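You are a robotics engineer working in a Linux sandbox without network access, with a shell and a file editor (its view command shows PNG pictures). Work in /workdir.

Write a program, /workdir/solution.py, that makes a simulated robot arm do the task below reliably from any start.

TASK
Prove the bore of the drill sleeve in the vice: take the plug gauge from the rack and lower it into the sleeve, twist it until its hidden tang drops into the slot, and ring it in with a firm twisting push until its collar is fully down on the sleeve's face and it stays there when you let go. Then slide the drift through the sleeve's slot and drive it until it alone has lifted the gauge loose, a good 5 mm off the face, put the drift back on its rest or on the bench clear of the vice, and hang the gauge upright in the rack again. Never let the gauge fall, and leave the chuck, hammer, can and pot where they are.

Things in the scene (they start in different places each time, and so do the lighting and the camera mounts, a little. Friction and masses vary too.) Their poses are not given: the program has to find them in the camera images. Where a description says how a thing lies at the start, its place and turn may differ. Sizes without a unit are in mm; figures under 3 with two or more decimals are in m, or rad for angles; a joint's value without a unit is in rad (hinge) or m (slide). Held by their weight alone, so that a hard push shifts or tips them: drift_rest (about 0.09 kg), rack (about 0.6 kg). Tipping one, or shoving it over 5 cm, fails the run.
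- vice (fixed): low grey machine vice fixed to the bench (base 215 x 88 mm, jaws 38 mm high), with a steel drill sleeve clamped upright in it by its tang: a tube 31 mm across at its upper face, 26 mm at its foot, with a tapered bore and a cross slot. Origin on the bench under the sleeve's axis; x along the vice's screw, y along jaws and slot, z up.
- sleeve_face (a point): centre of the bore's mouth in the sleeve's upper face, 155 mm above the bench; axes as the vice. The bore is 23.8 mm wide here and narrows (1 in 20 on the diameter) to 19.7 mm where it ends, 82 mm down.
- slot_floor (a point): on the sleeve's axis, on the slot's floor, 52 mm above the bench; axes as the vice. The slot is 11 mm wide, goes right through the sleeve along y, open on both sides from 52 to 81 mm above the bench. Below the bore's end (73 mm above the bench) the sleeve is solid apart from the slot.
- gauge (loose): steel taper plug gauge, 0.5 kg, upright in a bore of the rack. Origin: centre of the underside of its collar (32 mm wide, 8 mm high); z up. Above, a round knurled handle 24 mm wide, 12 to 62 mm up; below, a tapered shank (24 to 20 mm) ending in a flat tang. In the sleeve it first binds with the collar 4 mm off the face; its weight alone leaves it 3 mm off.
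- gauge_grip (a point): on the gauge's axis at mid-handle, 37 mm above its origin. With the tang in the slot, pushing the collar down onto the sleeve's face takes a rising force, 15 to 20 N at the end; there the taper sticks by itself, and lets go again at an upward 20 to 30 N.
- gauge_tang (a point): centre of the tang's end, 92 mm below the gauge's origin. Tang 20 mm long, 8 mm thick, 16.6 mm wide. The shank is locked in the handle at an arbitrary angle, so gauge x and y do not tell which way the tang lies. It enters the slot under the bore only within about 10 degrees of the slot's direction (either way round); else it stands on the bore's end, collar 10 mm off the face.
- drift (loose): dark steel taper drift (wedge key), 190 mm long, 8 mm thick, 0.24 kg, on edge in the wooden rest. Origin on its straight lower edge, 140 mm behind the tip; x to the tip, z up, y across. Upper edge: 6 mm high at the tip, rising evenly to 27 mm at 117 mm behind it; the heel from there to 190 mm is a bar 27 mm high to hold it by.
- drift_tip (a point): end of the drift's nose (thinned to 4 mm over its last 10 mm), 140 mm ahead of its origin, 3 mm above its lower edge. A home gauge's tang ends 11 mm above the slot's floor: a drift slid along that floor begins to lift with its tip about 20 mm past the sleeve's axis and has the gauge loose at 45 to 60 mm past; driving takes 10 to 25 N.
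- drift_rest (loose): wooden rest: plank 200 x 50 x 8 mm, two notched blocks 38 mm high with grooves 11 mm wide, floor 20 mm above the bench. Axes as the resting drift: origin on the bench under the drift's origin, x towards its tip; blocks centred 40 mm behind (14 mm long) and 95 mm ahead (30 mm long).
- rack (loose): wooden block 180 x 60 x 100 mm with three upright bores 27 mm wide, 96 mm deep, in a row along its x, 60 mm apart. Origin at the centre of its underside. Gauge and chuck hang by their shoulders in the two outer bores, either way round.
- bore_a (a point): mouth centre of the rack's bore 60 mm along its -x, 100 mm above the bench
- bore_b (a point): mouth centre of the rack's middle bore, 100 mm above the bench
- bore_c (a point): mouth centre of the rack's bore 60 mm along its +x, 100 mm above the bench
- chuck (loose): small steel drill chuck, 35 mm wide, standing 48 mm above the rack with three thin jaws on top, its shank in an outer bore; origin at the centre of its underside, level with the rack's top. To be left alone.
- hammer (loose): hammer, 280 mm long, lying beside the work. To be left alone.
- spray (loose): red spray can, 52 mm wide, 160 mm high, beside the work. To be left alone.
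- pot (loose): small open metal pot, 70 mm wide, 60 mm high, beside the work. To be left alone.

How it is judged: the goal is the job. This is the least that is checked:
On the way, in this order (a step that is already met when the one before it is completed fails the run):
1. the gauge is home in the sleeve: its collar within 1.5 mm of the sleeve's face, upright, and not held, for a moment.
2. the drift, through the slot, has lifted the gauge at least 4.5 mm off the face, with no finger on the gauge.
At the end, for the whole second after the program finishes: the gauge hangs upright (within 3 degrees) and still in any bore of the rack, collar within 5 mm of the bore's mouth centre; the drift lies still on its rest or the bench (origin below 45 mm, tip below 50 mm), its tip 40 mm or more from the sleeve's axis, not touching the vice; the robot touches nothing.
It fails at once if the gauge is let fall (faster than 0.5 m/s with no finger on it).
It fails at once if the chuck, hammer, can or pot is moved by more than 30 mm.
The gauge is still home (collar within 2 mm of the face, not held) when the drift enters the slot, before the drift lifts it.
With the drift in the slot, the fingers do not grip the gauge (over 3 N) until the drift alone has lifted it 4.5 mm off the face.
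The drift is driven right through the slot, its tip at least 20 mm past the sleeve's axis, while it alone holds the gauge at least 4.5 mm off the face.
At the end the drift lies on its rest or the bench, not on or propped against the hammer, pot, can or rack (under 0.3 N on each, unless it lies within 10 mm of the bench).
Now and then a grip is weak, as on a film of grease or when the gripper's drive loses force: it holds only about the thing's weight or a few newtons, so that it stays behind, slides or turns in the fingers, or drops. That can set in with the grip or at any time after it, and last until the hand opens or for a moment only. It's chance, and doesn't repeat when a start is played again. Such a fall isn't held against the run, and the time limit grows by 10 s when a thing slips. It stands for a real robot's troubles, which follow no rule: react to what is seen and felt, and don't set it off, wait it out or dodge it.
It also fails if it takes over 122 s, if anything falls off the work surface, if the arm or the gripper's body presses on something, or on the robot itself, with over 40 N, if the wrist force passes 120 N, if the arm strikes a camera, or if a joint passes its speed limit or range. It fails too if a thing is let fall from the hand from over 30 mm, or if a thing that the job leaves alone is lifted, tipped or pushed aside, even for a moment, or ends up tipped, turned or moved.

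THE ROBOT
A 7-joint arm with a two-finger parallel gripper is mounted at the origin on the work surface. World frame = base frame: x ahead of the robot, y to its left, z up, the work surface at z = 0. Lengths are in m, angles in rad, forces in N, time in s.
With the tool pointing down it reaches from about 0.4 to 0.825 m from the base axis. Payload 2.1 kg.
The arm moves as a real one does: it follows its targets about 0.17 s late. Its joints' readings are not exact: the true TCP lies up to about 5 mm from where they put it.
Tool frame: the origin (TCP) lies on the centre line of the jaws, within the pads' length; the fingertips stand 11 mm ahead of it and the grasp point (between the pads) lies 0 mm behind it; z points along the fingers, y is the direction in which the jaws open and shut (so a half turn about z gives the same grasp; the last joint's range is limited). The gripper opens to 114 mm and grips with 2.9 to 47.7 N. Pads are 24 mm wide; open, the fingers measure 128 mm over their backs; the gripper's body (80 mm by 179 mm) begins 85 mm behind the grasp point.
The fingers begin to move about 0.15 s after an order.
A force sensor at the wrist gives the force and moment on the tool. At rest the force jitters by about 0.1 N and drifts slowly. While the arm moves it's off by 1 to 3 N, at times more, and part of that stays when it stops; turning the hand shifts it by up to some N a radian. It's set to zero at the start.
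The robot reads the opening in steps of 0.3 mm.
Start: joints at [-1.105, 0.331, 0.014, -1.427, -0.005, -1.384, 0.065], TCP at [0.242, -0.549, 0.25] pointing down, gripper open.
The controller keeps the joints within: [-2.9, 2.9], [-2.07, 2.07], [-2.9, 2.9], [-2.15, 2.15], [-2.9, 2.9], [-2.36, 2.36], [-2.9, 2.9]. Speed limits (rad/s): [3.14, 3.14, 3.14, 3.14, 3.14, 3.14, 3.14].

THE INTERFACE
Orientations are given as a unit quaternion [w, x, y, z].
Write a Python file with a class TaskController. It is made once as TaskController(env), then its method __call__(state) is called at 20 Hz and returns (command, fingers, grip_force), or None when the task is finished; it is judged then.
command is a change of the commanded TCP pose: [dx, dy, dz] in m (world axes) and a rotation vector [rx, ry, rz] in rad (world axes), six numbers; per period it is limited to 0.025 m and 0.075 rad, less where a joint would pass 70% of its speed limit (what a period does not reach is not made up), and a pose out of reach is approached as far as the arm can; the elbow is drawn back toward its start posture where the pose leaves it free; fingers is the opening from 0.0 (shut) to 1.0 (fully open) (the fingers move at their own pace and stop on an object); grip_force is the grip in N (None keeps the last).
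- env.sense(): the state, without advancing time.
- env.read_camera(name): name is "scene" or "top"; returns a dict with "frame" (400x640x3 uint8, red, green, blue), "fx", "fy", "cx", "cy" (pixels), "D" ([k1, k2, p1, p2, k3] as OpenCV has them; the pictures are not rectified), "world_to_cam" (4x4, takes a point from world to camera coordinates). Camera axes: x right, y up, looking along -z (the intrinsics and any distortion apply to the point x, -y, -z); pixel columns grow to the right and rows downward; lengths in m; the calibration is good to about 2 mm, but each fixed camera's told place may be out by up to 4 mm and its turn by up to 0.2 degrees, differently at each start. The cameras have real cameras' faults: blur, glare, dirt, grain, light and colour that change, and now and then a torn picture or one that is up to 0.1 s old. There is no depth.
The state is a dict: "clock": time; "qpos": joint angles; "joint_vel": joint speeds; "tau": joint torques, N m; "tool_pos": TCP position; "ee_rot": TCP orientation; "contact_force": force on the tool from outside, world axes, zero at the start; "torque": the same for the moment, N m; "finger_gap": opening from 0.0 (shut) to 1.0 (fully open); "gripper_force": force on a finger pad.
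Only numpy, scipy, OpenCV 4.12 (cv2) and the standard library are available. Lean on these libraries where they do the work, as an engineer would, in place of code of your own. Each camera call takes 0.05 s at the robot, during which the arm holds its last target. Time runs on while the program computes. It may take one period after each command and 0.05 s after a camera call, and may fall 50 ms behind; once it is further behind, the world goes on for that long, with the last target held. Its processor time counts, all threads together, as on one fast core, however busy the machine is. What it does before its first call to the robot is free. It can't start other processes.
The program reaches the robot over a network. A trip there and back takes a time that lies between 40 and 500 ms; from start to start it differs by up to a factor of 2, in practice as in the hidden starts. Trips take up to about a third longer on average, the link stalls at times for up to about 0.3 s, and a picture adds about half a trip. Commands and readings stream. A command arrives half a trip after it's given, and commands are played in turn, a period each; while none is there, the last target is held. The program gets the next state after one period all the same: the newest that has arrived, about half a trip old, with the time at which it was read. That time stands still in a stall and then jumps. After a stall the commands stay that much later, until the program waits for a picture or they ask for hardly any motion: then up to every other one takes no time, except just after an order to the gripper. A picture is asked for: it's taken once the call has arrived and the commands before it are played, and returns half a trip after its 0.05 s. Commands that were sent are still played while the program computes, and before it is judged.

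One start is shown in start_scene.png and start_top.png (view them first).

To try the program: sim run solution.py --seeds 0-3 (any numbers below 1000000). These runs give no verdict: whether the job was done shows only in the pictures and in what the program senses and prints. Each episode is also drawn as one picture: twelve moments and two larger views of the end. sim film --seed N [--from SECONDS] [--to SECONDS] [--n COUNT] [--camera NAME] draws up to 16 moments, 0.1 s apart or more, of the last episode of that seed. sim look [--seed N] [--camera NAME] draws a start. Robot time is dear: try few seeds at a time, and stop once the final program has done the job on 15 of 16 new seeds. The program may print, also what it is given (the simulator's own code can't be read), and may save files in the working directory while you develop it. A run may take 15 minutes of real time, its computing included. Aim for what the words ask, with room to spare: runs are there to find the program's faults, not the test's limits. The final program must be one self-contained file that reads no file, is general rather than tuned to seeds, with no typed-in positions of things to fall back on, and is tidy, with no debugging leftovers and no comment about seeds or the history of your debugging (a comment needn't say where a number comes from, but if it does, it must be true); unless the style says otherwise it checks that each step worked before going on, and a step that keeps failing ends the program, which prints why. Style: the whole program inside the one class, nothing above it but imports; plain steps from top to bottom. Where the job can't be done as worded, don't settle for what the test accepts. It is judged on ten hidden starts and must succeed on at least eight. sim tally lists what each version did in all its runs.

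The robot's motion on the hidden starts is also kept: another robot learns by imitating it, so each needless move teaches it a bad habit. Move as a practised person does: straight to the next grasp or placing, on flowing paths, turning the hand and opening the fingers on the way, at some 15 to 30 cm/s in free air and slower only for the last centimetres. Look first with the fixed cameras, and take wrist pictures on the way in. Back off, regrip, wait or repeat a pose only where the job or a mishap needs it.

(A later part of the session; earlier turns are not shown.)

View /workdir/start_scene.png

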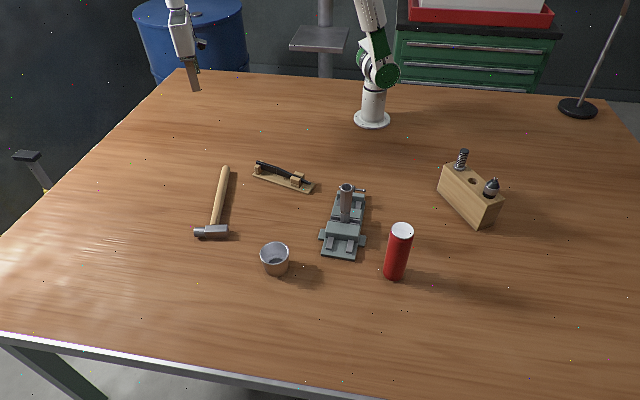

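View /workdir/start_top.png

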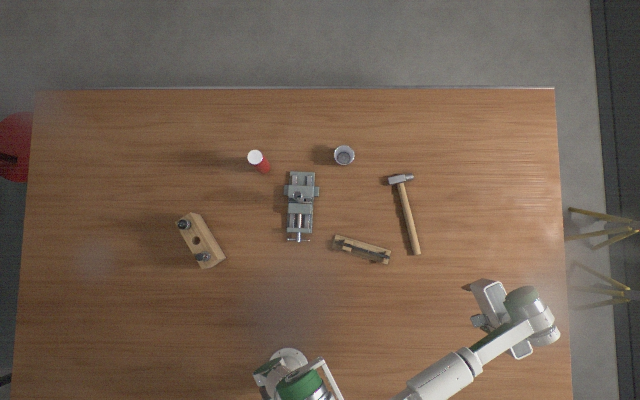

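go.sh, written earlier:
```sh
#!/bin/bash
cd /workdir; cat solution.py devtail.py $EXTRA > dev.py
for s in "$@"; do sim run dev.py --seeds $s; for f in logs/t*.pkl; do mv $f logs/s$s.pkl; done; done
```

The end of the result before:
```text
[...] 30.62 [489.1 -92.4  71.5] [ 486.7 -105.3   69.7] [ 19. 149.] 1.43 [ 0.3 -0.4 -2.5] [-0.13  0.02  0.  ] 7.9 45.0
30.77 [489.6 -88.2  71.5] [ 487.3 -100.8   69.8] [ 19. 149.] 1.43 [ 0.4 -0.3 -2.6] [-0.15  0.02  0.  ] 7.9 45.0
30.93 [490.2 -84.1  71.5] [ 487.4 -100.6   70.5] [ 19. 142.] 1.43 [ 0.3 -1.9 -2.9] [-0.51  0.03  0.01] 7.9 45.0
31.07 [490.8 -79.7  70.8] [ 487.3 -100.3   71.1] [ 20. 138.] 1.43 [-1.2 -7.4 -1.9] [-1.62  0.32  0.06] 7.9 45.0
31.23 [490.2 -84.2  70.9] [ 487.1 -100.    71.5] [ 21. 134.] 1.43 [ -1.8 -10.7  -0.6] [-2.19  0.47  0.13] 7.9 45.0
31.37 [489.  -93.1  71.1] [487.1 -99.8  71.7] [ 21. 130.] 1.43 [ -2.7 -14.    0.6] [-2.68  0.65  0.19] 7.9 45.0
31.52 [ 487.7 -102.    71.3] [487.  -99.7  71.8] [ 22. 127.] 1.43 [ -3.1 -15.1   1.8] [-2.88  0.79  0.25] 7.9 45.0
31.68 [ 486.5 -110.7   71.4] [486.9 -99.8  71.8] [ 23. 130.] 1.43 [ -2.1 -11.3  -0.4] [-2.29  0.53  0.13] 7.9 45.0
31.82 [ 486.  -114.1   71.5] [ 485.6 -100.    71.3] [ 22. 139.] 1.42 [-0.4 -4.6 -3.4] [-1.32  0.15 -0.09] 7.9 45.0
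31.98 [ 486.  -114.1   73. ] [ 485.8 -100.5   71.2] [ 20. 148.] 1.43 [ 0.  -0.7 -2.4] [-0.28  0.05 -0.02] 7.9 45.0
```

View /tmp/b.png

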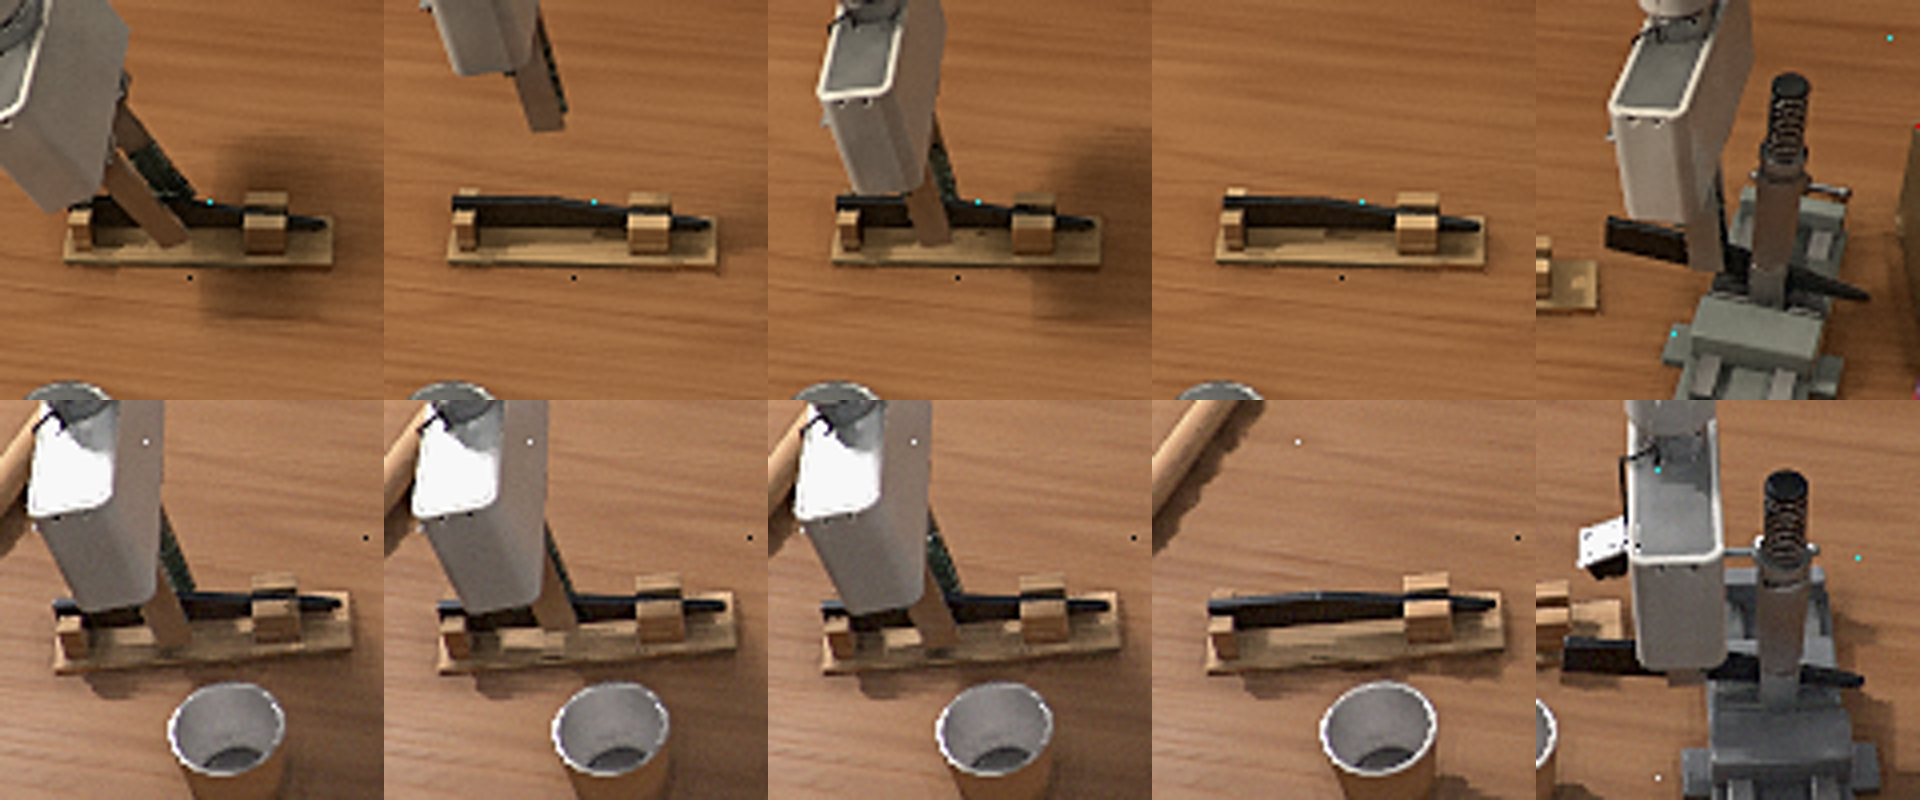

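```bash
cd /workdir && cat -n src.py | sed -n 1,420p
```

```bash
cd /workdir && cat -n src.py | sed -n '421,$p'; cat go.sh strip.py faultC.py
```

```text
     1	import itertools
     2	from collections import deque
     3	from types import SimpleNamespace
     4	
     5	import cv2
     6	import numpy as np
     7	from scipy.optimize import least_squares
     8	from scipy.spatial import ConvexHull
     9	from scipy.spatial.transform import Rotation
    10	
    11	
    12	class TaskController:
    13	    """Rings the plug gauge into the sleeve, drifts it out again and puts both tools away.
    14	
    15	    The job is a generator that yields one command per period. A hand pose is
    16	    [x, y, z, yaw, pitch], a thing's pose [x, y, z, yaw]; the shape models are in mm.
    17	    """
    18	
    19	    DT = 0.05
    20	    START = (0.242, -0.549, 0.25)     # the TCP's commanded place at the start
    21	    FAST, NEAR, FEEL = 0.25, 0.11, 0.025    # speeds: free air, close to things, expecting contact
    22	    FULL_GAP, GAUGE_GAP, DRIFT_GAP = 0.114, 0.056, 0.036
    23	    FIRM_GRIP, TWIST_GRIP, LIGHT_GRIP, WEAK_GRIP = 45.0, 32.0, 8.0, 20.0
    24	    SENSOR = 0.213                    # the force sensor above the TCP
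    25	    SIGHT_TRIM = (0.0013, -0.0006)    # mean difference between the hand as sighted and as felt in the sleeve
    26	    TRIES = 4
    27	
    28	    RACK_TOP, FACE, SLOT_FLOOR, GROOVE_FLOOR, POT_TOP = 0.100, 0.155, 0.052, 0.020, 0.060
    29	    GAUGE_WEIGHT, DRIFT_WEIGHT = 4.9, 2.4
    30	    TANG = 0.092                      # the tang's end below the collar
    31	    GAUGE_HOLD = 0.028                # the TCP above the collar's underside
    32	    DRIFT_HOLD = 0.017                # the TCP above the drift's lower edge
    33	    DRIFT_REACH = 0.113               # the drift's tip ahead of the TCP, held at its balance point
    34	    LEAN = -0.15                      # the hand's pitch on the drift, which keeps it off the gauge
    35	    WEDGE = 21 / 117
    36	    HOME, GOOD_LIFT = 0.0022, 0.005   # limits for the collar's height as seen
    37	
    38	    class Failed(Exception):
    39	        pass
    40	
    41	    def __init__(self, env):
    42	        cv2.setNumThreads(1)
    43	        self.env = env
    44	        self.states = deque(maxlen=16)
    45	        self.gap, self.grip = self.FULL_GAP, self.FIRM_GRIP
    46	        self.held_width = None
    47	        self.make_models()
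    48	        self.steps = self.job()
    49	
    50	    def __call__(self, state):
    51	        if not self.states:
    52	            self.hand = np.array([*self.START, self.yaw_of(state), 0.0])
    53	        self.states.append(state)
    54	        try:
    55	            return next(self.steps, None)
    56	        except self.Failed as why:
    57	            print(f"Stopped at {state['clock']:.1f} s: {why}.")
    58	            return None
    59	
    60	    def note(self, *a):
    61	        pass
    62	
    63	    # ------------------------------------------------------------------ the job
    64	
    65	    def job(self):
    66	        self.look_around()
    67	        yield from self.move_gauge(self.sleeve)
    68	        yield from self.ring_in()
    69	        for attempt in range(self.TRIES):
    70	            home = yield from self.grip_drift(self.find_drift() if attempt else self.rest[:2])
    71	            if home >= self.HOME:
    72	                print("The gauge did not stay home; ringing it in again.")
    73	                yield from self.let_go(self.DRIFT_GAP)
    74	                yield from self.ring_in()
    75	                continue
    76	            lift, slip = yield from self.drive_drift(home)
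    77	            yield from self.return_drift(slip, doubtful=lift <= self.GOOD_LIFT)
    78	            if lift > self.GOOD_LIFT:
    79	                break
    80	            print("The drift did not lift the gauge; taking a new grip.")
    81	        else:
    82	            raise self.Failed("the gauge could not be rung in and drifted loose")
    83	        yield from self.move_gauge(self.bore)
    84	        yield from self.hang_gauge()
    85	        print(f"Done: the gauge was rung home, lifted {lift * 1000:.1f} mm by the drift and hung up again.")
    86	
    87	    def look_around(self):
    88	        for attempt in range(3):
    89	            try:
    90	                return self.survey()
    91	            except self.Failed:
    92	                if attempt == 2:
    93	                    raise
    94	
    95	    def survey(self):
    96	        """Finds the things in both fixed cameras and averages the two views."""
    97	        top, scene = self.picture("top"), self.picture("scene")
    98	        views = top, scene, self.edge_maps(top)
    99	        yaws = np.radians(np.arange(0, 360, 7.5))
   100	        vice = self.find("vice", self.vice_model, yaws, views)
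   101	        rest = self.find("drift", self.rest_model + self.drift_model, yaws, views, tries=8)
   102	        rack = self.find("rack", self.rack_model, yaws[:24], views)
   103	        self.pot = self.find("pot", self.pot_model, yaws[:1], views, tries=5).mean(0)
   104	        self.can = self.find("can", self.can_model, yaws[:1], views, tries=5).mean(0)
   105	        # Gauge and chuck hang either way round: turn the rack's x towards the gauge.
   106	        ways = [[self.fit(cam, self.loaded_rack_model, pose + [0, 0, 0, half_turn], slide=0)
   107	                 for cam, pose in zip((top, scene), rack)] for half_turn in (0, np.pi)]
   108	        rack = np.array([pose for pose, _ in max(ways, key=lambda fits: fits[0][1] + fits[1][1])])
   109	        bore = np.array([pose[:2] + 0.06 * self.heading(pose[3]) for pose in rack])
   110	
   111	        self.vice, self.rest, self.rack = vice.mean(0), rest.mean(0), rack.mean(0)
   112	        self.rest_in_scene = rest[1]
   113	        self.bore = SimpleNamespace(xy=bore.mean(0), z=self.RACK_TOP, in_top=bore[0], in_scene=bore[1])
   114	        self.sleeve = SimpleNamespace(xy=self.vice[:2].copy(), z=self.FACE, in_scene=vice[1, :2])
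   115	        self.gauge_in, self.hand_sighted = self.bore, False
   116	        self.note('survey', vice, rest, rack, self.pot, self.can)
   117	        self.plan_lane()
   118	
   119	    def plan_lane(self):
   120	        """Drives from the rest's side, with the heel raised if the pot or the can is in the hand's way."""
   121	        rest_yaw = self.wrap(self.rest[3])
   122	        self.lane_yaw = rest_yaw + self.wrap(2 * (self.vice[3] + np.pi / 2 - rest_yaw)) / 2
   123	        self.slope = 0.0
   124	        along, across = (self.can[:2] - self.vice[:2]) @ self.spin(self.lane_yaw)[:2, :2]
   125	        if -0.27 < along < 0 and abs(across) < 0.045:
   126	            raise self.Failed("the can stands in the drift's way")
   127	        if -0.27 < along < 0 and abs(across) < 0.125:
   128	            self.slope = 0.12
   129	        along, across = (self.pot[:2] - self.vice[:2]) @ self.spin(self.lane_yaw)[:2, :2]
   130	        if -0.27 < along < 0 and abs(across) < 0.06:
   131	            run = max(-along - 0.048, 0.01)     # from the pot's near rim to the sleeve
   132	            self.slope = np.clip((self.POT_TOP + 0.008 - self.SLOT_FLOOR) / run, self.slope, 0.17)
   133	
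   134	    # ------------------------------------------------------------------ the gauge
   135	
   136	    def move_gauge(self, target):
   137	        """Brings the gauge into the target's bore; it is still held unless it slipped in there."""
   138	        for _ in range(self.TRIES):
   139	            yield from self.grip_gauge()
   140	            if (yield from self.carry_gauge(target)):
   141	                self.gauge_in = target
   142	                return
   143	            print("The gauge slipped from the fingers; looking for it.")
   144	            self.gap, self.held_width = self.GAUGE_GAP, None
   145	            yield from self.move([(*self.hand[:2], max(self.hand[2], self.gauge_in.z + 0.13, self.FACE + 0.11),
   146	                                   *self.hand[3:], self.FAST)])
   147	            self.gauge_in = self.find_gauge()
   148	            if self.gauge_in is target:
   149	                return
   150	        raise self.Failed("the gauge keeps slipping from the fingers")
   151	
   152	    def grip_gauge(self):
   153	        """Closes along the rack's length, the way the rack is steadiest."""
   154	        place = self.gauge_in
   155	        yaw = self.hand[3]
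   156	        if place is self.bore or np.linalg.norm(self.hand[:2] - place.xy) > 0.03:
   157	            bearing = np.arctan2(place.xy[1], place.xy[0])
   158	            yaw += self.wrap(2 * (self.rack[3] + np.pi / 2 - yaw)) / 2
   159	            yaw = np.clip(yaw, bearing - 2.6, bearing + 2.6)
   160	        z = place.z + self.GAUGE_HOLD + (0.003 if place is self.sleeve else 0)
   161	        yield from self.reach(place.xy, z, yaw, 0, self.GAUGE_GAP)
   162	        if not self.hand_sighted:
   163	            yield from self.sight_hand()
   164	        yield from self.close_on("gauge", 0.024, self.GAUGE_WEIGHT)
   165	        self.note('gripped', self.wrench() - self.free, self.sensed() - self.hand[:3])
   166	
   167	    def sight_hand(self):
   168	        """Sees the hand astride the gauge from above, which ties the arm's readings to the pictures."""
   169	        self.hand_sighted = True
   170	        yield from self.pause(0.2)
   171	        for _ in range(3):
   172	            cam = self.picture("top")
   173	            state = self.env.sense()
   174	            seen, match = self.fit(cam, self.hand_model, [*state["tool_pos"], self.yaw_of(state)], slide=5)
   175	            shift = self.bore.in_top + state["tool_pos"][:2] - seen[:2] + self.SIGHT_TRIM - self.bore.xy
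   176	            self.note('sight', match, seen[:3] - state["tool_pos"], state["tool_pos"] - self.hand[:3])
   177	            if match > 0.35 and np.linalg.norm(shift) < 0.012:
   178	                break
   179	        else:
   180	            print("The hand is not clearly seen; going by the first pictures alone.")
   181	            return
   182	        self.bore.xy += shift
   183	        self.sleeve.xy += shift
   184	        self.note('shift', shift, self.sleeve.xy.copy())
   185	        yield from self.move([(*self.bore.xy, *self.hand[2:], 0.04)], smooth=0.15)
   186	
   187	    def carry_gauge(self, target):
   188	        """Lifts the gauge, carries it over and feels it into the target; False if it left the fingers."""
   189	        x, y, z, yaw, _ = self.hand
   190	        hang = self.TANG + self.GAUGE_HOLD
   191	        high = self.FACE + hang + 0.04
   192	        along_pads = self.heading(yaw)      # the pads centre the gauge only the other way
   193	        centre = target.xy + along_pads * ((self.sensed()[:2] - self.gauge_in.xy) @ along_pads)
   194	        short = self.toward(centre, (x, y), 0.035)
   195	        if (yield from self.move([(x, y, z + 0.008, yaw, 0, 0.035), (x, y, z + self.TANG + 0.015, yaw, 0, 0.14),
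   196	                                  (x, y, max(high, z + self.TANG + 0.04), yaw, 0, 0.2),
   197	                                  (*short, high, yaw, 0, self.FAST),
   198	                                  (*centre, target.z + hang + 0.03, yaw, 0, 0.14),
   199	                                  (*centre, target.z + hang + 0.012, yaw, 0, 0.07)], stop=self.hand_empty)):
   200	            return False
   201	        self.note('hover', self.wrench() - self.free, self.sensed(), self.hand.copy())
   202	
   203	        # Tang and shoulder pass the mouth slowly. If one lands on the rim, hop round the aim.
   204	        past_mouth = target.z + hang - 0.034
   205	        end = target.z + self.GAUGE_HOLD + (0.016 if target is self.sleeve else 0.006)
   206	        hops = [(0.0025, 0), (0.005, 0), (0.003, 1.6), (0.003, -1.6), (0.003, 3.1)]
   207	        hops += [(0.006, angle) for angle in (0.9, -0.9, 1.8, -1.8, 2.7, -2.7)]
   208	        inward = None
   209	        while True:
   210	            xy = self.hand[:2]
   211	            stopped = yield from self.move([(*xy, past_mouth, yaw, 0, self.FEEL), (*xy, end, yaw, 0, 0.07)],
   212	                                           smooth=0.2, give_way=True,
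   213	                                           stop=lambda: self.load() > 5 or self.hand_empty())
   214	            rim = self.sensed()[2]
   215	            if self.hand_empty():
   216	                return False
   217	            if not stopped or rim < past_mouth + 0.005:
   218	                return True
   219	            before = self.wrench(slice(0, 6))
   220	            yield from self.move([(*xy, rim - 0.003, yaw, 0, 0.1)], smooth=0.1)
   221	            yield from self.pause(0.4)
   222	            self.note('rim', rim - target.z - hang, self.sensed()[2] - rim, self.wrench(slice(-8, None)) - before)
   223	            if self.sensed()[2] < rim - 0.0025:
   224	                continue
   225	            if not hops:
   226	                raise self.Failed("the gauge does not find the bore's mouth")
   227	            if inward is None:      # away from the point of contact, which the moments give
   228	                fx, fy, _, mx, my, _ = self.wrench(slice(-8, None)) - before
   229	                lever = self.SENSOR + rim - target.z
   230	                inward = np.arctan2(lever * fy - mx, lever * fx + my)
   231	                self.note('inward', inward)
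   232	            radius, angle = hops.pop(0)
   233	            aim = centre + radius * self.heading(inward + angle)
   234	            yield from self.move([(*xy, rim + 0.004, yaw, 0, 0.04), (*aim, rim + 0.006, yaw, 0, 0.02)], smooth=0.2)
   235	            yield from self.pause(0.3)
   236	
   237	    def ring_in(self):
   238	        """Twists the tang into the slot, pushes the gauge home and lets go."""
   239	        for _ in range(self.TRIES):
   240	            if self.held_width is None:
   241	                yield from self.grip_gauge()
   242	            track = []
   243	            home = (yield from self.twist_to_slot(track)) and (yield from self.push_home(track))
   244	            if home:
   245	                self.place_sleeve(np.array(track))
   246	            x, y, z = self.sensed()
   247	            yield from self.move([(x, y, z, *self.hand[3:], 0.08)], smooth=0.1)
   248	            yield from self.let_go(self.GAUGE_GAP)
   249	            if home:
   250	                return
   251	            print("The gauge slipped in the fingers; taking a new grip.")
   252	        raise self.Failed("the gauge cannot be rung in")
   253	
   254	    def twist_to_slot(self, track):
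   255	        """Turns the gauge under a light press until the tang meets the slot's wall."""
   256	        self.grip = self.TWIST_GRIP
   257	        for _ in range(100):
   258	            if self.load() > 5 or self.grip_weak():
   259	                break
   260	            yield self.press(10)
   261	        self.note('stand', self.sensed(), self.wrench() - self.free)
   262	        yield self.command([*self.hand[:2], max(self.hand[2], self.sensed()[2] - 0.004), *self.hand[3:]])
   263	        bearing = np.arctan2(self.sleeve.xy[1], self.sleeve.xy[0])
   264	        way, first_yaw, rate = (1 if self.hand[3] < bearing else -1), self.hand[3], 0.0
   265	        while -way * (self.wrench() - self.free)[5] < 0.28:
   266	            if self.grip_weak() or abs(self.hand[3] - first_yaw) > 3.9 or way * (self.hand[3] - bearing) > 2.7:
   267	                return False
   268	            dropped = self.sensed()[2] < self.FACE + self.GAUGE_HOLD + 0.0035
   269	            rate += np.clip((0.45 if dropped else 0.95) - rate, -0.25, 0.15)
   270	            yield self.press(12, way * rate)
   271	            track.append((self.yaw_of(self.states[-1]), *self.sensed()[:2]))
   272	        self.note('caught', self.sensed(), self.hand[3] - first_yaw)
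   273	        self.twist_way = way
   274	        return True
   275	
   276	    def push_home(self, track):
   277	        """A firm push, twisting back within the slot's play so that the tang does not drag on its wall."""
   278	        self.grip, firm = self.FIRM_GRIP, 0
   279	        for n in range(100):
   280	            if self.grip_weak():
   281	                break
   282	            dragging = -self.twist_way * (self.wrench() - self.free)[5] > 0.25
   283	            yield self.press(38, -self.twist_way * 0.3 * (dragging or n < 12))
   284	            track.append((self.yaw_of(self.states[-1]), *self.sensed()[:2]))
   285	            firm += self.load() > 31 and not dragging
   286	            if firm > 3:
   287	                self.note('home', self.sensed(), self.wrench() - self.free)
   288	                return True
   289	        return False
   290	
   291	    def place_sleeve(self, track):
   292	        """The sleeve's axis lay midway between the pads at every angle of the twist."""
   293	        across = np.column_stack([-np.sin(track[:, 0]), np.cos(track[:, 0])])
   294	        miss = (across * (track[:, 1:] - self.sleeve.xy)).sum(1)
   295	        self.sleeve.xy += np.linalg.solve(across.T @ across + 0.03 * len(track) * np.eye(2), across.T @ miss)
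   296	        self.note('axis', self.sleeve.xy.copy(), self.sleeve.xy - self.vice[:2])
   297	
   298	    def press(self, force, turn=0.0):
   299	        """One period of pressing down with about this force while turning and giving way sideways."""
   300	        down = np.clip(0.0014 * (force - self.load()), 0, 0.016)
   301	        return self.command(self.hand + np.array([*self.yield_speed(), -down, turn, 0]) * self.DT)
   302	
   303	    def hang_gauge(self):
   304	        if self.held_width is not None:
   305	            for _ in range(120):
   306	                if self.load() > 3 or self.hand_empty():
   307	                    break
   308	                yield self.press(7)
   309	            else:
   310	                raise self.Failed("the gauge does not come to rest in the rack")
   311	            self.note('hung', self.sensed(), self.wrench() - self.free)
   312	            yield self.command([*self.hand[:2], self.sensed()[2], *self.hand[3:]])
   313	            yield from self.let_go(self.GAUGE_GAP)
   314	            yield from self.move([(*self.hand[:2], self.hand[2] + 0.11, *self.hand[3:], 0.2)])
   315	        if self.find_gauge() is not self.bore:
   316	            raise self.Failed("the gauge is not in the rack")
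   317	
   318	    # ------------------------------------------------------------------ the drift
   319	
   320	    def drift_hold(self, origin):
   321	        """The hand's pose on the drift when that lies in the rest with its origin there."""
   322	        yaw = self.wrap(self.rest[3])
   323	        arm_offset = self.sleeve.xy - self.vice[:2]
   324	        xy = origin + arm_offset + (0.140 - self.DRIFT_REACH) * self.heading(yaw)
   325	        return xy, self.GROOVE_FLOOR + self.DRIFT_HOLD, yaw, self.LEAN
   326	
   327	    def grip_drift(self, origin):
   328	        """Returns the collar's height, seen while the fingers close."""
   329	        yield from self.reach(*self.drift_hold(origin), self.DRIFT_GAP)
   330	        self.gap = 0.0
   331	        yield self.command(self.hand)
   332	        height = self.gauge_height(lambda height: height < self.HOME)
   333	        yield from self.close_on("drift", 0.008, self.DRIFT_WEIGHT)
   334	        return height
   335	
   336	    def lane(self, tip, lift=0.0):
   337	        """The hand's pose with the drift on the slot's floor and its tip this far past the sleeve's axis."""
   338	        cos, sin = np.cos(self.slope), np.sin(self.slope)
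   339	        along = tip - self.DRIFT_REACH * cos + self.DRIFT_HOLD * sin
   340	        beyond = tip - np.clip(tip, -0.018, 0.013)      # off the floor, the drift follows its own slope
   341	        z = self.SLOT_FLOOR + lift + (self.DRIFT_REACH - beyond) * sin + self.DRIFT_HOLD * cos
   342	        return (*(self.sleeve.xy + along * self.heading(self.lane_yaw)), z, self.lane_yaw, self.slope + self.LEAN)
   343	
   344	    def tip(self, hand):
   345	        """How far past the sleeve's axis the drift's tip is with the hand there."""
   346	        return (hand[:2] - self.lane(0)[:2]) @ self.heading(self.lane_yaw)
   347	
   348	    def drive_drift(self, home):
   349	        """Returns how far the gauge was lifted, and how far the drift slid back in the fingers."""
   350	        x, y, z, *turn = self.hand
   351	        self.in_lane = not (yield from self.move(
   352	            [(x, y, z + 0.008, *turn, 0.03), (x, y, z + 0.025, *turn, 0.08), (x, y, z + 0.065, *turn, 0.16),
   353	             (*self.lane(-0.06, 0.028), 0.22), (*self.lane(-0.042, 0.0025), 0.09), (*self.lane(-0.028, 0.0025), 0.05)],
   354	            stop=self.grip_weak))
   355	        if not self.in_lane:
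   356	            return 0.0, 0.0
   357	
   358	        # The nose has to pass between the slot's floor and the tang; if it does not, try higher, then lower.
   359	        first_touch = 0.020 - 0.021 * self.slope / self.WEDGE
   360	        goal = first_touch + 0.049
   361	        up, other_heights = 0.0, [0.004, -0.003]
   362	        free = self.wrench()
   363	
   364	        def blocked():
   365	            thrust = (free - self.wrench())[:2] @ self.heading(self.lane_yaw)
   366	            return self.grip_weak() or (thrust > 6 and self.tip(self.sensed()) < first_touch - 0.012)
   367	
   368	        while (yield from self.move([(*self.lane(0.003, up + 0.0025), 0.028), (*self.lane(0.016, up), 0.03),
   369	                                     (*self.lane(goal, up), 0.035)], smooth=0.2, stop=blocked)):
   370	            self.note('blocked', self.tip(self.sensed()), self.wrench() - free)
   371	            if self.grip_weak():
   372	                break
   373	            back = min(-0.028, self.tip(self.sensed()) - 0.014)
   374	            yield from self.move([(*self.lane(back, up + 0.0025), 0.06)], smooth=0.2)
   375	            if not other_heights:
   376	                break
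   377	            up = other_heights.pop(0)
   378	            yield from self.move([(*self.lane(back, up + 0.0025), 0.02)], smooth=0.2)
   379	            yield from self.pause(0.3)
   380	
   381	        for last in (False, True):
   382	            yield from self.pause(0.25)
   383	            lift = self.gauge_height(lambda height: height - home > self.GOOD_LIFT) - home
   384	            tip = self.tip(self.env.sense()["tool_pos"])
   385	            self.note('lift', lift, tip, goal)
   386	            if lift > self.GOOD_LIFT:
   387	                return lift, 0.0
   388	            if last or lift < 0.001 or tip < first_touch or self.grip_weak():
   389	                break
   390	            # The arm gave way, or the drift a little: make up for it as far as the hand has room.
   391	            further = self.tip(self.hand) + np.clip(goal + 0.005 - tip, 0, 0.012)
   392	            yield from self.move([(*self.lane(further, up), 0.03)], smooth=0.2)
   393	        return lift, max(0.0, tip - first_touch - max(lift, 0) / self.WEDGE - 0.008)
   394	
   395	    def return_drift(self, slip, doubtful):
   396	        """Draws the drift out and sets it back in the grooves; if doubtful, it may hang low or askew."""
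   397	        room = 0.04 if doubtful else 0.0
   398	        path = []
   399	        if self.in_lane:
   400	            self.follow_rest(self.scene)
   401	            tip = self.tip(self.hand)
   402	            path = [(*self.lane(min(tip, 0.013)), 0.09), (*self.lane(min(tip, -0.04), 0.002), 0.11),
   403	                    (*self.lane(-0.06, 0.032 + room), 0.15)]
   404	        place, z, *turn = self.drift_hold(self.rest[:2] + slip * self.heading(self.rest[3]))
   405	        if np.linalg.norm(self.hand[:2] - place) > 0.01:
   406	            path += [(*place, z + 0.06 + room, *turn, 0.22), (*place, z + 0.026 + room, *turn, 0.07)]
   407	        else:
   408	            path.append((*place, *self.hand[2:], 0.05))
   409	
   410	        def down_to(height):
   411	            return self.move([(*self.hand[:2], height, *turn, self.FEEL)], smooth=0.15,
   412	                             stop=lambda: self.load() > 4 or self.hand_empty())
   413	
   414	        yield from self.move(path, stop=self.hand_empty)
   415	        landed = yield from down_to(z - 0.002)
   416	        for side in (-0.0025, 0.0025, -0.005, 0.005, 0):
   417	            on_blocks = 0.011 < self.sensed()[2] - z < 0.023
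   418	            if not (landed and on_blocks) or self.hand_empty():
   419	                break
   420	            self.note('blocks', self.sensed()[2] - z)
```

```text
   421	            aim = place + side * self.heading(turn[0] + np.pi / 2)
   422	            yield from self.move([(*self.hand[:2], z + 0.026, *turn, 0.08), (*aim, z + 0.028, *turn, 0.03)], smooth=0.3)
   423	            yield from self.pause(0.3)
   424	            landed = yield from down_to(z - 0.002)
   425	        self.note('driftdown', landed, self.sensed()[2] - z, self.wrench() - self.free)
   426	        if self.hand_empty():
   427	            print("The drift slipped from the fingers.")
   428	        elif landed and self.sensed()[2] > z + 0.005:
   429	            self.grip = self.LIGHT_GRIP         # lets it level itself as it is pressed into the grooves
   430	            if (yield from self.move([(*self.hand[:2], z, *turn, 0.04)], smooth=0.2, stop=lambda: self.load() > 35)):
   431	                raise self.Failed("the drift does not go back into its rest")
   432	        yield from self.let_go(self.DRIFT_GAP)
   433	
   434	    # ------------------------------------------------------------------ moving and feeling
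   435	
   436	    def command(self, pose):
   437	        pose = np.array(pose, float)
   438	        old, new = (Rotation.from_euler("xyz", [np.pi, p[4], p[3]]) for p in (self.hand, pose))
   439	        change = np.r_[pose[:3] - self.hand[:3], (new * old.inv()).as_rotvec()]
   440	        self.hand = pose
   441	        return change, self.gap / self.FULL_GAP, self.grip
   442	
   443	    def move(self, waypoints, smooth=0.55, stop=None, gap=None, give_way=False):
   444	        """Flows through (x, y, z, yaw, pitch, speed) waypoints; returns True if stop() cut it short."""
   445	        poses, times = [self.hand], [0.0]
   446	        for *pose, speed in waypoints:
   447	            change = np.array(pose) - poses[-1]
   448	            seconds = max(np.linalg.norm(change[:3]) / speed, np.linalg.norm(change[3:]) / 1.3, 1e-3)
   449	            poses.append(np.array(pose))
   450	            times.append(times[-1] + seconds)
   451	        window = np.hanning(round(smooth / self.DT) + 2)[1:-1]
   452	        ticks = np.arange(2 - len(window), np.ceil(times[-1] / self.DT) + len(window)) * self.DT
   453	        path = np.column_stack([np.interp(ticks, times, column) for column in np.transpose(poses)])
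   454	        radius = np.hypot(path[:, 0], path[:, 1])
   455	        path[:, :2] *= np.maximum(1, min(0.44, radius[0], radius[-1]) / radius)[:, None]    # keeps off the base
   456	        path = np.column_stack([np.convolve(column, window / window.sum(), "valid") for column in path.T])
   457	        given = np.zeros(5)
   458	        for n, pose in enumerate(path):
   459	            if stop and stop():
   460	                return True
   461	            if gap and n >= len(path) / 2:
   462	                self.gap = gap
   463	            if give_way:
   464	                given[:2] += self.yield_speed() * self.DT
   465	            yield self.command(pose + given)
   466	        return False
   467	
   468	    def reach(self, place, z, yaw, pitch, gap):
   469	        """Takes the empty hand over whatever stands in between and down astride a thing."""
   470	        here, over = self.hand[:2], max(z + 0.075, 0.13)
   471	        if np.linalg.norm(here - place) < 0.03:
   472	            path = [(*place, self.hand[2], yaw, pitch, self.NEAR)]
   473	        else:
   474	            if np.linalg.norm(here - self.sleeve.xy) < 0.03:
   475	                clear = self.FACE + 0.095
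   476	                turned = self.hand[3] + np.clip(yaw - self.hand[3], -0.35, 0.35)
   477	                path = [(*here, clear, *self.hand[3:], 0.2),
   478	                        (*self.toward(here, place, 0.07), clear, turned, 0, self.FAST)]
   479	            else:
   480	                over = max(over, self.FACE + 0.06)
   481	                path = [(*here, max(self.hand[2], 0.11), *self.hand[3:], 0.2),
   482	                        (*self.toward(place, here, 0.07), over, yaw, pitch, self.FAST)]
   483	            path.append((*place, over, yaw, pitch, self.FAST))
   484	        path += [(*place, min(z + 0.035, path[-1][2]), yaw, pitch, 0.16), (*place, z, yaw, pitch, self.NEAR)]
   485	        begun = self.states[-1]["clock"]
   486	
   487	        def bumped():       # the first readings still show the last thing let go
   488	            return self.states[-1]["clock"] > begun + 1 and self.wrench()[2] > 15
   489	
   490	        if (yield from self.move(path, gap=gap, stop=bumped)):
   491	            raise self.Failed("the open hand ran into something")
   492	
   493	    def pause(self, seconds):
   494	        for _ in range(round(seconds / self.DT)):
   495	            yield self.command(self.hand)
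   496	
   497	    def close_on(self, name, width, weight):
   498	        """Grips a thing of this width, and notes what the wrist will feel when it hangs free."""
   499	        self.gap, self.grip = 0.0, self.FIRM_GRIP
   500	        for _ in range(40):
   501	            yield self.command(self.hand)
   502	            squeeze = [s["gripper_force"] for s in list(self.states)[-4:]]
   503	            if (squeeze[-1] > self.WEAK_GRIP or min(squeeze) > 2) and self.sensed_gap() < width + 0.002:
   504	                break
   505	        if abs(self.sensed_gap() - width) > 0.003:
   506	            raise self.Failed(f"the {name} is not between the fingers")
   507	        self.held_width = width
   508	        self.free = self.wrench(slice(-10, -5)) - [0, 0, weight, 0, 0, 0]
   509	
   510	    def let_go(self, gap):
   511	        self.gap, self.held_width = gap, None
   512	        yield from self.pause(0.25)
   513	
   514	    def hand_empty(self):
   515	        return self.sensed_gap() < self.held_width - 0.004
   516	
   517	    def grip_weak(self):
   518	        return self.hand_empty() or all(s["gripper_force"] < self.WEAK_GRIP for s in list(self.states)[-4:])
   519	
   520	    def sensed(self):
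   521	        return np.array(self.states[-1]["tool_pos"])
   522	
   523	    def sensed_gap(self):
   524	        return self.states[-1]["finger_gap"] * self.FULL_GAP
   525	
   526	    def wrench(self, span=slice(-3, None)):
   527	        """Force and moment at the wrist, averaged over some of the latest states."""
   528	        return np.mean([np.r_[s["contact_force"], s["torque"]] for s in list(self.states)[span]], axis=0)
   529	
   530	    def load(self):
   531	        """The upward force on the thing held."""
   532	        return self.wrench()[2] - self.free[2]
   533	
   534	    def yield_speed(self):
   535	        """Gives way to a sideways force, taken from the moments, which drift less than the forces."""
   536	        _, _, _, mx, my, _ = self.wrench() - self.free
   537	        return np.clip(0.0005 * np.array([-my, mx]) / (self.SENSOR + self.GAUGE_HOLD), -0.005, 0.005)
   538	
   539	    @staticmethod
   540	    def yaw_of(state):
   541	        return Rotation.from_quat(state["ee_rot"], scalar_first=True).as_euler("xyz")[2]
   542	
   543	    @staticmethod
   544	    def toward(start, end, distance):
   545	        span = np.subtract(end, start)
   546	        return start + span * min(1, distance / max(np.linalg.norm(span), 1e-6))
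   547	
   548	    @staticmethod
   549	    def wrap(angle):
   550	        return (angle + np.pi) % (2 * np.pi) - np.pi
   551	
   552	    @staticmethod
   553	    def heading(angle):
   554	        return np.array([np.cos(angle), np.sin(angle)])
   555	
   556	    @staticmethod
   557	    def spin(angle):
   558	        cos, sin = np.cos(angle), np.sin(angle)
   559	        return np.array([[cos, -sin, 0], [sin, cos, 0], [0, 0, 1]])
   560	
   561	    # ------------------------------------------------------------------ seeing
   562	
   563	    def make_models(self):
   564	        """Each thing as a list of convex solids."""
   565	        def solid(corners):
   566	            hull = ConvexHull(np.array(corners, float) / 1000)
   567	            edges = []
   568	            for face, (triangle, neighbours) in enumerate(zip(hull.simplices, hull.neighbors)):
   569	                for k, other in enumerate(neighbours):
   570	                    flatness = hull.equations[face, :3] @ hull.equations[other, :3]
   571	                    if other > face and flatness < 0.9999:
   572	                        edges.append((*np.delete(triangle, k), face, other, flatness < 0.7))
   573	            return hull.points, hull.equations, np.array(edges, int)
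   574	
   575	        def box(xs, ys, zs):
   576	            return solid(list(itertools.product(xs, ys, zs)))
   577	
   578	        def pair(xs, ys, zs):
   579	            return [box(xs, ys, zs), box(xs, (-ys[0], -ys[1]), zs)]
   580	
   581	        def cone(widths, zs, x=0):
   582	            return solid([(x + w / 2 * np.cos(a), w / 2 * np.sin(a), z)
   583	                          for w, z in zip(widths, zs) for a in np.arange(20) * np.pi / 10])
   584	
   585	        def rounded_box(half_x, half_y, r, zs):
   586	            return solid([(sx * (half_x - r + r * np.cos(a)), sy * (half_y - r + r * np.sin(a)), z)
   587	                          for sx, sy, z in itertools.product((1, -1), (1, -1), zs)
   588	                          for a in np.linspace(0, np.pi / 2, 4)])
   589	
   590	        def gauge(x, z):
   591	            return [cone((32, 32), (z, z + 8), x), cone((24, 24), (z + 8, z + 62), x)]
   592	
   593	        self.vice_model = [box((-112.5, 102.5), (-44, 44), (0, 10.5)), box((4.5, 49.5), (-43.5, 43.5), (10, 37)),
   594	                           box((-47.5, -5), (-39.5, 39.5), (10, 37)), box((-112.5, -97), (-39.5, 39.5), (10, 36)),
   595	                           *pair((17, 52.5), (44, 62), (0, 8.5)), *pair((-97, 87), (18.5, 33.5), (10, 17.5)),
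   596	                           cone((26, 31), (38, 155)), cone((23.8, 23.8), (155, 155.1))]
   597	        block = [box((-90, 90), (-30, 30), (0, 100)), cone((27, 27), (100, 100.1))]
   598	        self.rack_model = block + gauge(60, 100) + gauge(-60, 100)
   599	        self.loaded_rack_model = block + gauge(60, 100) + [cone((33, 35), (100, 126), -60),
   600	                                                           cone((35, 14), (126, 142), -60)]
   601	        self.gauge_model = gauge(0, 0)
   602	        self.handle_top_model = [cone((22.5, 22.5), (60.5, 60.6))]
   603	        self.rest_model = [box((-55, 145), (-25, 25), (0, 8)), *pair((-47, -33), (5.5, 18), (8, 38)),
   604	                           *pair((80, 110), (5.5, 18), (8, 38))]
   605	        outline = ((-50, 20), (140, 20), (140, 26), (23, 47), (-50, 47))
   606	        self.drift_model = [solid([(x, y, z) for x, z in outline for y in (-4, 4)])]
   607	        self.pot_model = [cone((60, 70), (0, 60))]
   608	        self.can_model = [cone((52, 52), (0, 160))]
   609	        self.hand_model = [rounded_box(23.3, 89.3, 8, (104, 186)), rounded_box(19.3, 85.3, 4, (186, 186.1)),
   610	                           cone((44, 44), (186, 306))]
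   611	
   612	    def picture(self, name):
   613	        """A picture with its brightness and two hue channels, and their gradients."""
   614	        cam = dict(self.env.read_camera(name))
   615	        image = cam["frame"].astype(np.float32)
   616	        logs = np.log(cv2.GaussianBlur(image, (0, 0), 0.6) + 25)
   617	        red, green, blue = cv2.split(cv2.GaussianBlur(logs, (0, 0), 0.6))
   618	        cam["channels"] = cv2.merge([sum(cv2.split(logs)) / 3, 2.5 * (red - green), 1.5 * (green - blue)])
   619	        cam["gradients"] = [cv2.Scharr(cam["channels"], -1, dx, 1 - dx, scale=1 / 32) for dx in (1, 0)]
   620	        cam["eye"] = np.linalg.inv(cam["world_to_cam"])[:3, 3]
   621	        return cam
   622	
   623	    @staticmethod
   624	    def project(cam, points):
   625	        local = points @ cam["world_to_cam"][:3, :3].T + cam["world_to_cam"][:3, 3]
   626	        x, y = -local[..., 0] / local[..., 2], local[..., 1] / local[..., 2]
   627	        k1, k2, p1, p2, k3 = cam["D"]
   628	        rr = x * x + y * y
   629	        scale = 1 + rr * (k1 + rr * (k2 + rr * k3))
   630	        return np.stack([cam["fx"] * (x * scale + 2 * p1 * x * y + p2 * (rr + 2 * x * x)) + cam["cx"],
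   631	                         cam["fy"] * (y * scale + 2 * p2 * x * y + p1 * (rr + 2 * y * y)) + cam["cy"]], -1)
   632	
   633	    @staticmethod
   634	    def visible_edges(model, eye, spacing):
   635	        """Points on the creases and outlines that the eye sees, and the edges' directions there."""
   636	        points, directions = [], []
   637	        for corners, planes, edges in model:
   638	            facing = planes[:, :3] @ eye + planes[:, 3] > 0
   639	            one, other = facing[edges[:, 2]], facing[edges[:, 3]]
   640	            for i, j in edges[(one != other) | (one & other & (edges[:, 4] > 0)), :2]:
   641	                span = corners[j] - corners[i]
   642	                length = np.linalg.norm(span)
   643	                if length > 0.001:
   644	                    count = max(1, round(length / spacing))
   645	                    points.append(corners[i] + np.outer((np.arange(count) + 0.5) / count, span))
   646	                    directions.append(np.tile(span / length, (count, 1)))
   647	        points, directions = np.vstack(points), np.vstack(directions)
   648	        free = np.ones(len(points), bool)
   649	        for _, planes, _ in model:
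   650	            rate = (eye - points) @ planes[:, :3].T + 1e-12
   651	            crossing = -(points @ planes[:, :3].T + planes[:, 3] + 2e-4) / rate
   652	            free &= np.where(rate > 0, crossing, 9).min(1) <= np.where(rate < 0, crossing, 0).max(1).clip(0)
   653	        return points[free], directions[free]
   654	
   655	    def fit(self, cam, model, pose, free=(0, 1, 3), slide=4):
   656	        """Pulls the model's edges onto the picture's; returns the pose and the share of edges that match.
   657	
   658	        The whole outline is first slid by up to `slide` pixels, then each edge point seeks its own edge.
   659	        """
   660	        pose, free = np.array(pose, float), list(free)
   661	        points, directions = self.visible_edges(model, (cam["eye"] - pose[:3]) @ self.spin(pose[3]), 0.004)
   662	        scales = np.array([0.003, 0.003, 0.003, 0.03])[free]
   663	
   664	        def pixels(values, along=0.0):
   665	            pose[free] = values
   666	            return self.project(cam, (points + along * directions) @ self.spin(pose[3]).T + pose[:3])
   667	
   668	        def contrast(offsets):
   669	            places = (start[:, None] + offsets).astype(np.float32)
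   670	            return np.linalg.norm(sum(cv2.remap(gradient, places, None, cv2.INTER_CUBIC) * normals[:, k, None, None]
   671	                                      for k, gradient in enumerate(cam["gradients"])), axis=2)
   672	
   673	        def misses(values):
   674	            return ((pixels(values) - start) * normals).sum(1) - found
   675	
   676	        for reach in (0, 2, 1.5, 1.5):
   677	            start = pixels(pose[free])
   678	            normals = (pixels(pose[free], 1e-3) - start)[:, ::-1] * [1, -1]
   679	            lengths = np.linalg.norm(normals, axis=1)
   680	            normals /= lengths[:, None]
   681	            weights = lengths / lengths.max()
   682	            if reach == 0:
   683	                shifts = np.array(list(itertools.product(np.arange(-slide, slide + 0.1, 0.7), repeat=2)))
   684	                strength = contrast(shifts)
   685	                found = normals @ shifts[(weights @ (strength / (strength + 0.06))).argmax()]
   686	            else:
   687	                steps = np.arange(-reach, reach + 0.01, 0.25)
   688	                strength = contrast(normals[:, None] * steps[:, None])
   689	                left, middle, right = strength[:, :-2], strength[:, 1:-1], strength[:, 2:]
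   690	                peaks = middle * (middle > left) * (middle >= right) * np.exp(-0.85 * (steps[1:-1] / reach) ** 2)
   691	                best = np.arange(len(peaks)), peaks.argmax(1)
   692	                vertex = (left - right)[best] / ((left - 2 * middle + right)[best] - 1e-9)
   693	                found = steps[1:-1][best[1]] + 0.125 * vertex.clip(-1, 1)
   694	                weights = weights * peaks[best] ** 2 / (peaks[best] ** 2 + 0.04 ** 2)
   695	            values = least_squares(lambda values: np.sqrt(weights) * misses(values), pose[free],
   696	                                   loss="cauchy", f_scale=0.4, x_scale=scales, ftol=1e-4).x
   697	            match = (weights * np.exp(-2 * misses(values) ** 2)).sum() * lengths.max() / lengths.sum()
   698	        return pose, match
   699	
   700	    def edge_maps(self, cam):
   701	        """Edge direction (as a doubled angle) over the arm's reach, on level planes 2 cm apart."""
   702	        x, y = np.meshgrid(np.arange(0.14, 1.04, 0.004), np.arange(-0.66, 0.66, 0.004), indexing="ij")
   703	        planes = []
   704	        for z in np.arange(0.005, 0.17, 0.02):
   705	            pixels = self.project(cam, np.dstack([x, y, np.full_like(x, z)])).astype(np.float32)
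   706	            flat = cv2.remap(cam["channels"], pixels, None, cv2.INTER_LINEAR)
   707	            gx, gy = cv2.Scharr(flat, -1, 0, 1, scale=1 / 32), cv2.Scharr(flat, -1, 1, 0, scale=1 / 32)
   708	            xx, yy, xy = (np.einsum("ijk,ijk->ij", a, b) for a, b in ((gx, gx), (gy, gy), (gx, gy)))
   709	            planes.append([cv2.GaussianBlur(part / (xx + yy + 0.05 ** 2), (0, 0), 0.6) for part in (xx - yy, 2 * xy)])
   710	        return x, y, planes
   711	
   712	    def find(self, name, model, yaws, views, tries=3):
   713	        """Slides the model over the top view, refines the best places in both; returns both poses."""
   714	        top, scene, (x, y, planes) = views
   715	        rim = 40
   716	        rows, columns = x.shape[0] - 2 * rim, x.shape[1] - 2 * rim
   717	        points, directions = self.visible_edges(model, np.array([0, 0, 100.0]), 0.012)
   718	        level = np.abs(directions[:, 2]) < 0.5
   719	        points, angles = points[level], np.arctan2(directions[level, 1], directions[level, 0])
   720	        scores = np.zeros((len(yaws), rows, columns), np.float32)
   721	        for yaw, score in zip(yaws, scores):
   722	            cells = np.round((points @ self.spin(yaw).T - [0, 0, 0.005]) / [0.004, 0.004, 0.02]).astype(int)
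   723	            for (i, j, k), angle in zip(cells + [rim, rim, 0], 2 * (angles + yaw)):
   724	                cos, sin = (part[i:i + rows, j:j + columns] for part in planes[k])
   725	                score -= cv2.addWeighted(cos, np.cos(angle), sin, np.sin(angle), 0)
   726	        fits = []
   727	        for _ in range(tries):
   728	            k, i, j = np.unravel_index(scores.argmax(), scores.shape)
   729	            fits.append(self.fit(top, model, [x[i + rim, 0], y[0, j + rim], 0, yaws[k]]))
   730	            scores[np.abs(self.wrap(yaws - yaws[k])) < 0.4, max(i - 15, 0):i + 16, max(j - 15, 0):j + 16] = -np.inf
   731	        fits.sort(key=lambda fit: -fit[1])
   732	        both = [(fit, self.fit(scene, model, fit[0], slide=7)) for fit in fits[:2]]
   733	        above, aslant = max(both, key=lambda pair: pair[0][1] + pair[1][1])
   734	        self.note('find', name, [(round(a[1], 2), round(b[1], 2)) for a, b in both], (above[0] - aslant[0]) * 1000)
   735	        if min(above[1], aslant[1]) < 0.3 or np.linalg.norm((above[0] - aslant[0])[:2]) > 0.02:
   736	            raise self.Failed(f"the {name} is not to be seen")
   737	        return np.array([above[0], aslant[0]])
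   738	
   739	    def gauge_height(self, expected):
   740	        """The collar's height above the sleeve's face; a doubtful reading is checked on two more pictures."""
   741	        heights = []
   742	        for _ in range(3):
   743	            self.scene = self.picture("scene")
   744	            pose, match = self.fit(self.scene, self.handle_top_model, [*self.sleeve.in_scene, self.FACE + 0.004, 0],
   745	                                   free=(2,), slide=3.5)
   746	            heights.append(pose[2] - self.FACE)
   747	            self.note('height', heights[-1], match)
   748	            if match > 0.45 and expected(heights[-1]):
   749	                return heights[-1]
   750	        return np.median(heights)
   751	
   752	    def find_gauge(self):
   753	        """The bore in which the gauge is seen."""
   754	        for _ in range(3):
   755	            cam = self.picture("scene")
   756	            matches = [np.mean([self.fit(cam, model, [*place.in_scene, place.z + 0.002, 0], free=(1, 2))[1]
   757	                                for model in (self.gauge_model, self.handle_top_model)])
   758	                       for place in (self.bore, self.sleeve)]
   759	            self.note('where', np.array(matches))
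   760	            if max(matches) > 0.46:
   761	                return (self.bore, self.sleeve)[np.argmax(matches)]
   762	        raise self.Failed("the gauge is neither in the rack nor in the sleeve")
   763	
   764	    def follow_rest(self, cam):
   765	        """The light rest may be nudged when the drift is taken out."""
   766	        seen, match = self.fit(cam, self.rest_model, self.rest_in_scene, slide=3)
   767	        self.note('rest', match, seen - self.rest_in_scene)
   768	        if match > 0.45:
   769	            self.rest += seen - self.rest_in_scene
   770	            self.rest_in_scene = seen
   771	
   772	    def find_drift(self):
   773	        """The drift's origin along the rest's grooves, from where its dark grey nose ends."""
   774	        cam = self.picture("scene")
   775	        along = self.heading(self.rest[3])
   776	        reaches = np.arange(0.113, 0.19, 0.002)
   777	        line = self.rest_in_scene[:3] + np.outer(reaches, [*along, 0]) + [0, 0, self.GROOVE_FLOOR + 0.003]
   778	        pixels = self.project(cam, line[None]).astype(np.float32)
   779	        woody = cv2.remap(cam["channels"], pixels, None, cv2.INTER_LINEAR)[0, :, :2].sum(1)
   780	        tip = reaches[np.cumsum((woody.min() + woody.max()) / 2 - woody).argmax()]
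   781	        self.note('drift', tip - 0.139, np.ptp(woody))
   782	        if np.ptp(woody) < 0.7:
   783	            raise self.Failed("the drift is no longer on its rest")
   784	        return self.rest[:2] + along * (tip - 0.139)
#!/bin/bash
cd /workdir; cat src.py devtail.py $EXTRA > dev.py
for s in "$@"; do sim run dev.py --seeds $s; for f in logs/t*.pkl; do mv $f logs/s$s.pkl; done; done
import re
s=open('src.py').read()
s=s.replace("    def note(self, *a):\n        pass\n\n","")
s=re.sub(r"^ *self\.note\(.*\n","",s,flags=re.M)
open('solution.py','w').write(s)

_B2=TaskController
class TaskController(_B2):
    k=0; weak=0; mask=0
    def __call__(self,s):
        if self.mask>0:
            self.mask-=1; s=dict(s,gripper_force=45.)
        r=super().__call__(s)
        return r
    def grip_drift(self,origin):
        self.k+=1
        if self.k>1: return (yield from super().grip_drift(origin))
        self.LEAN=-0.5
        r=yield from super().grip_drift(origin)
        yield from self.move([(*self.hand[:2],self.hand[2]+.1,*self.hand[3:],.08)])
        self.LEAN=-0.15
        yield from self.move([(*self.hand[:4],self.LEAN,.08)])
        return r
```

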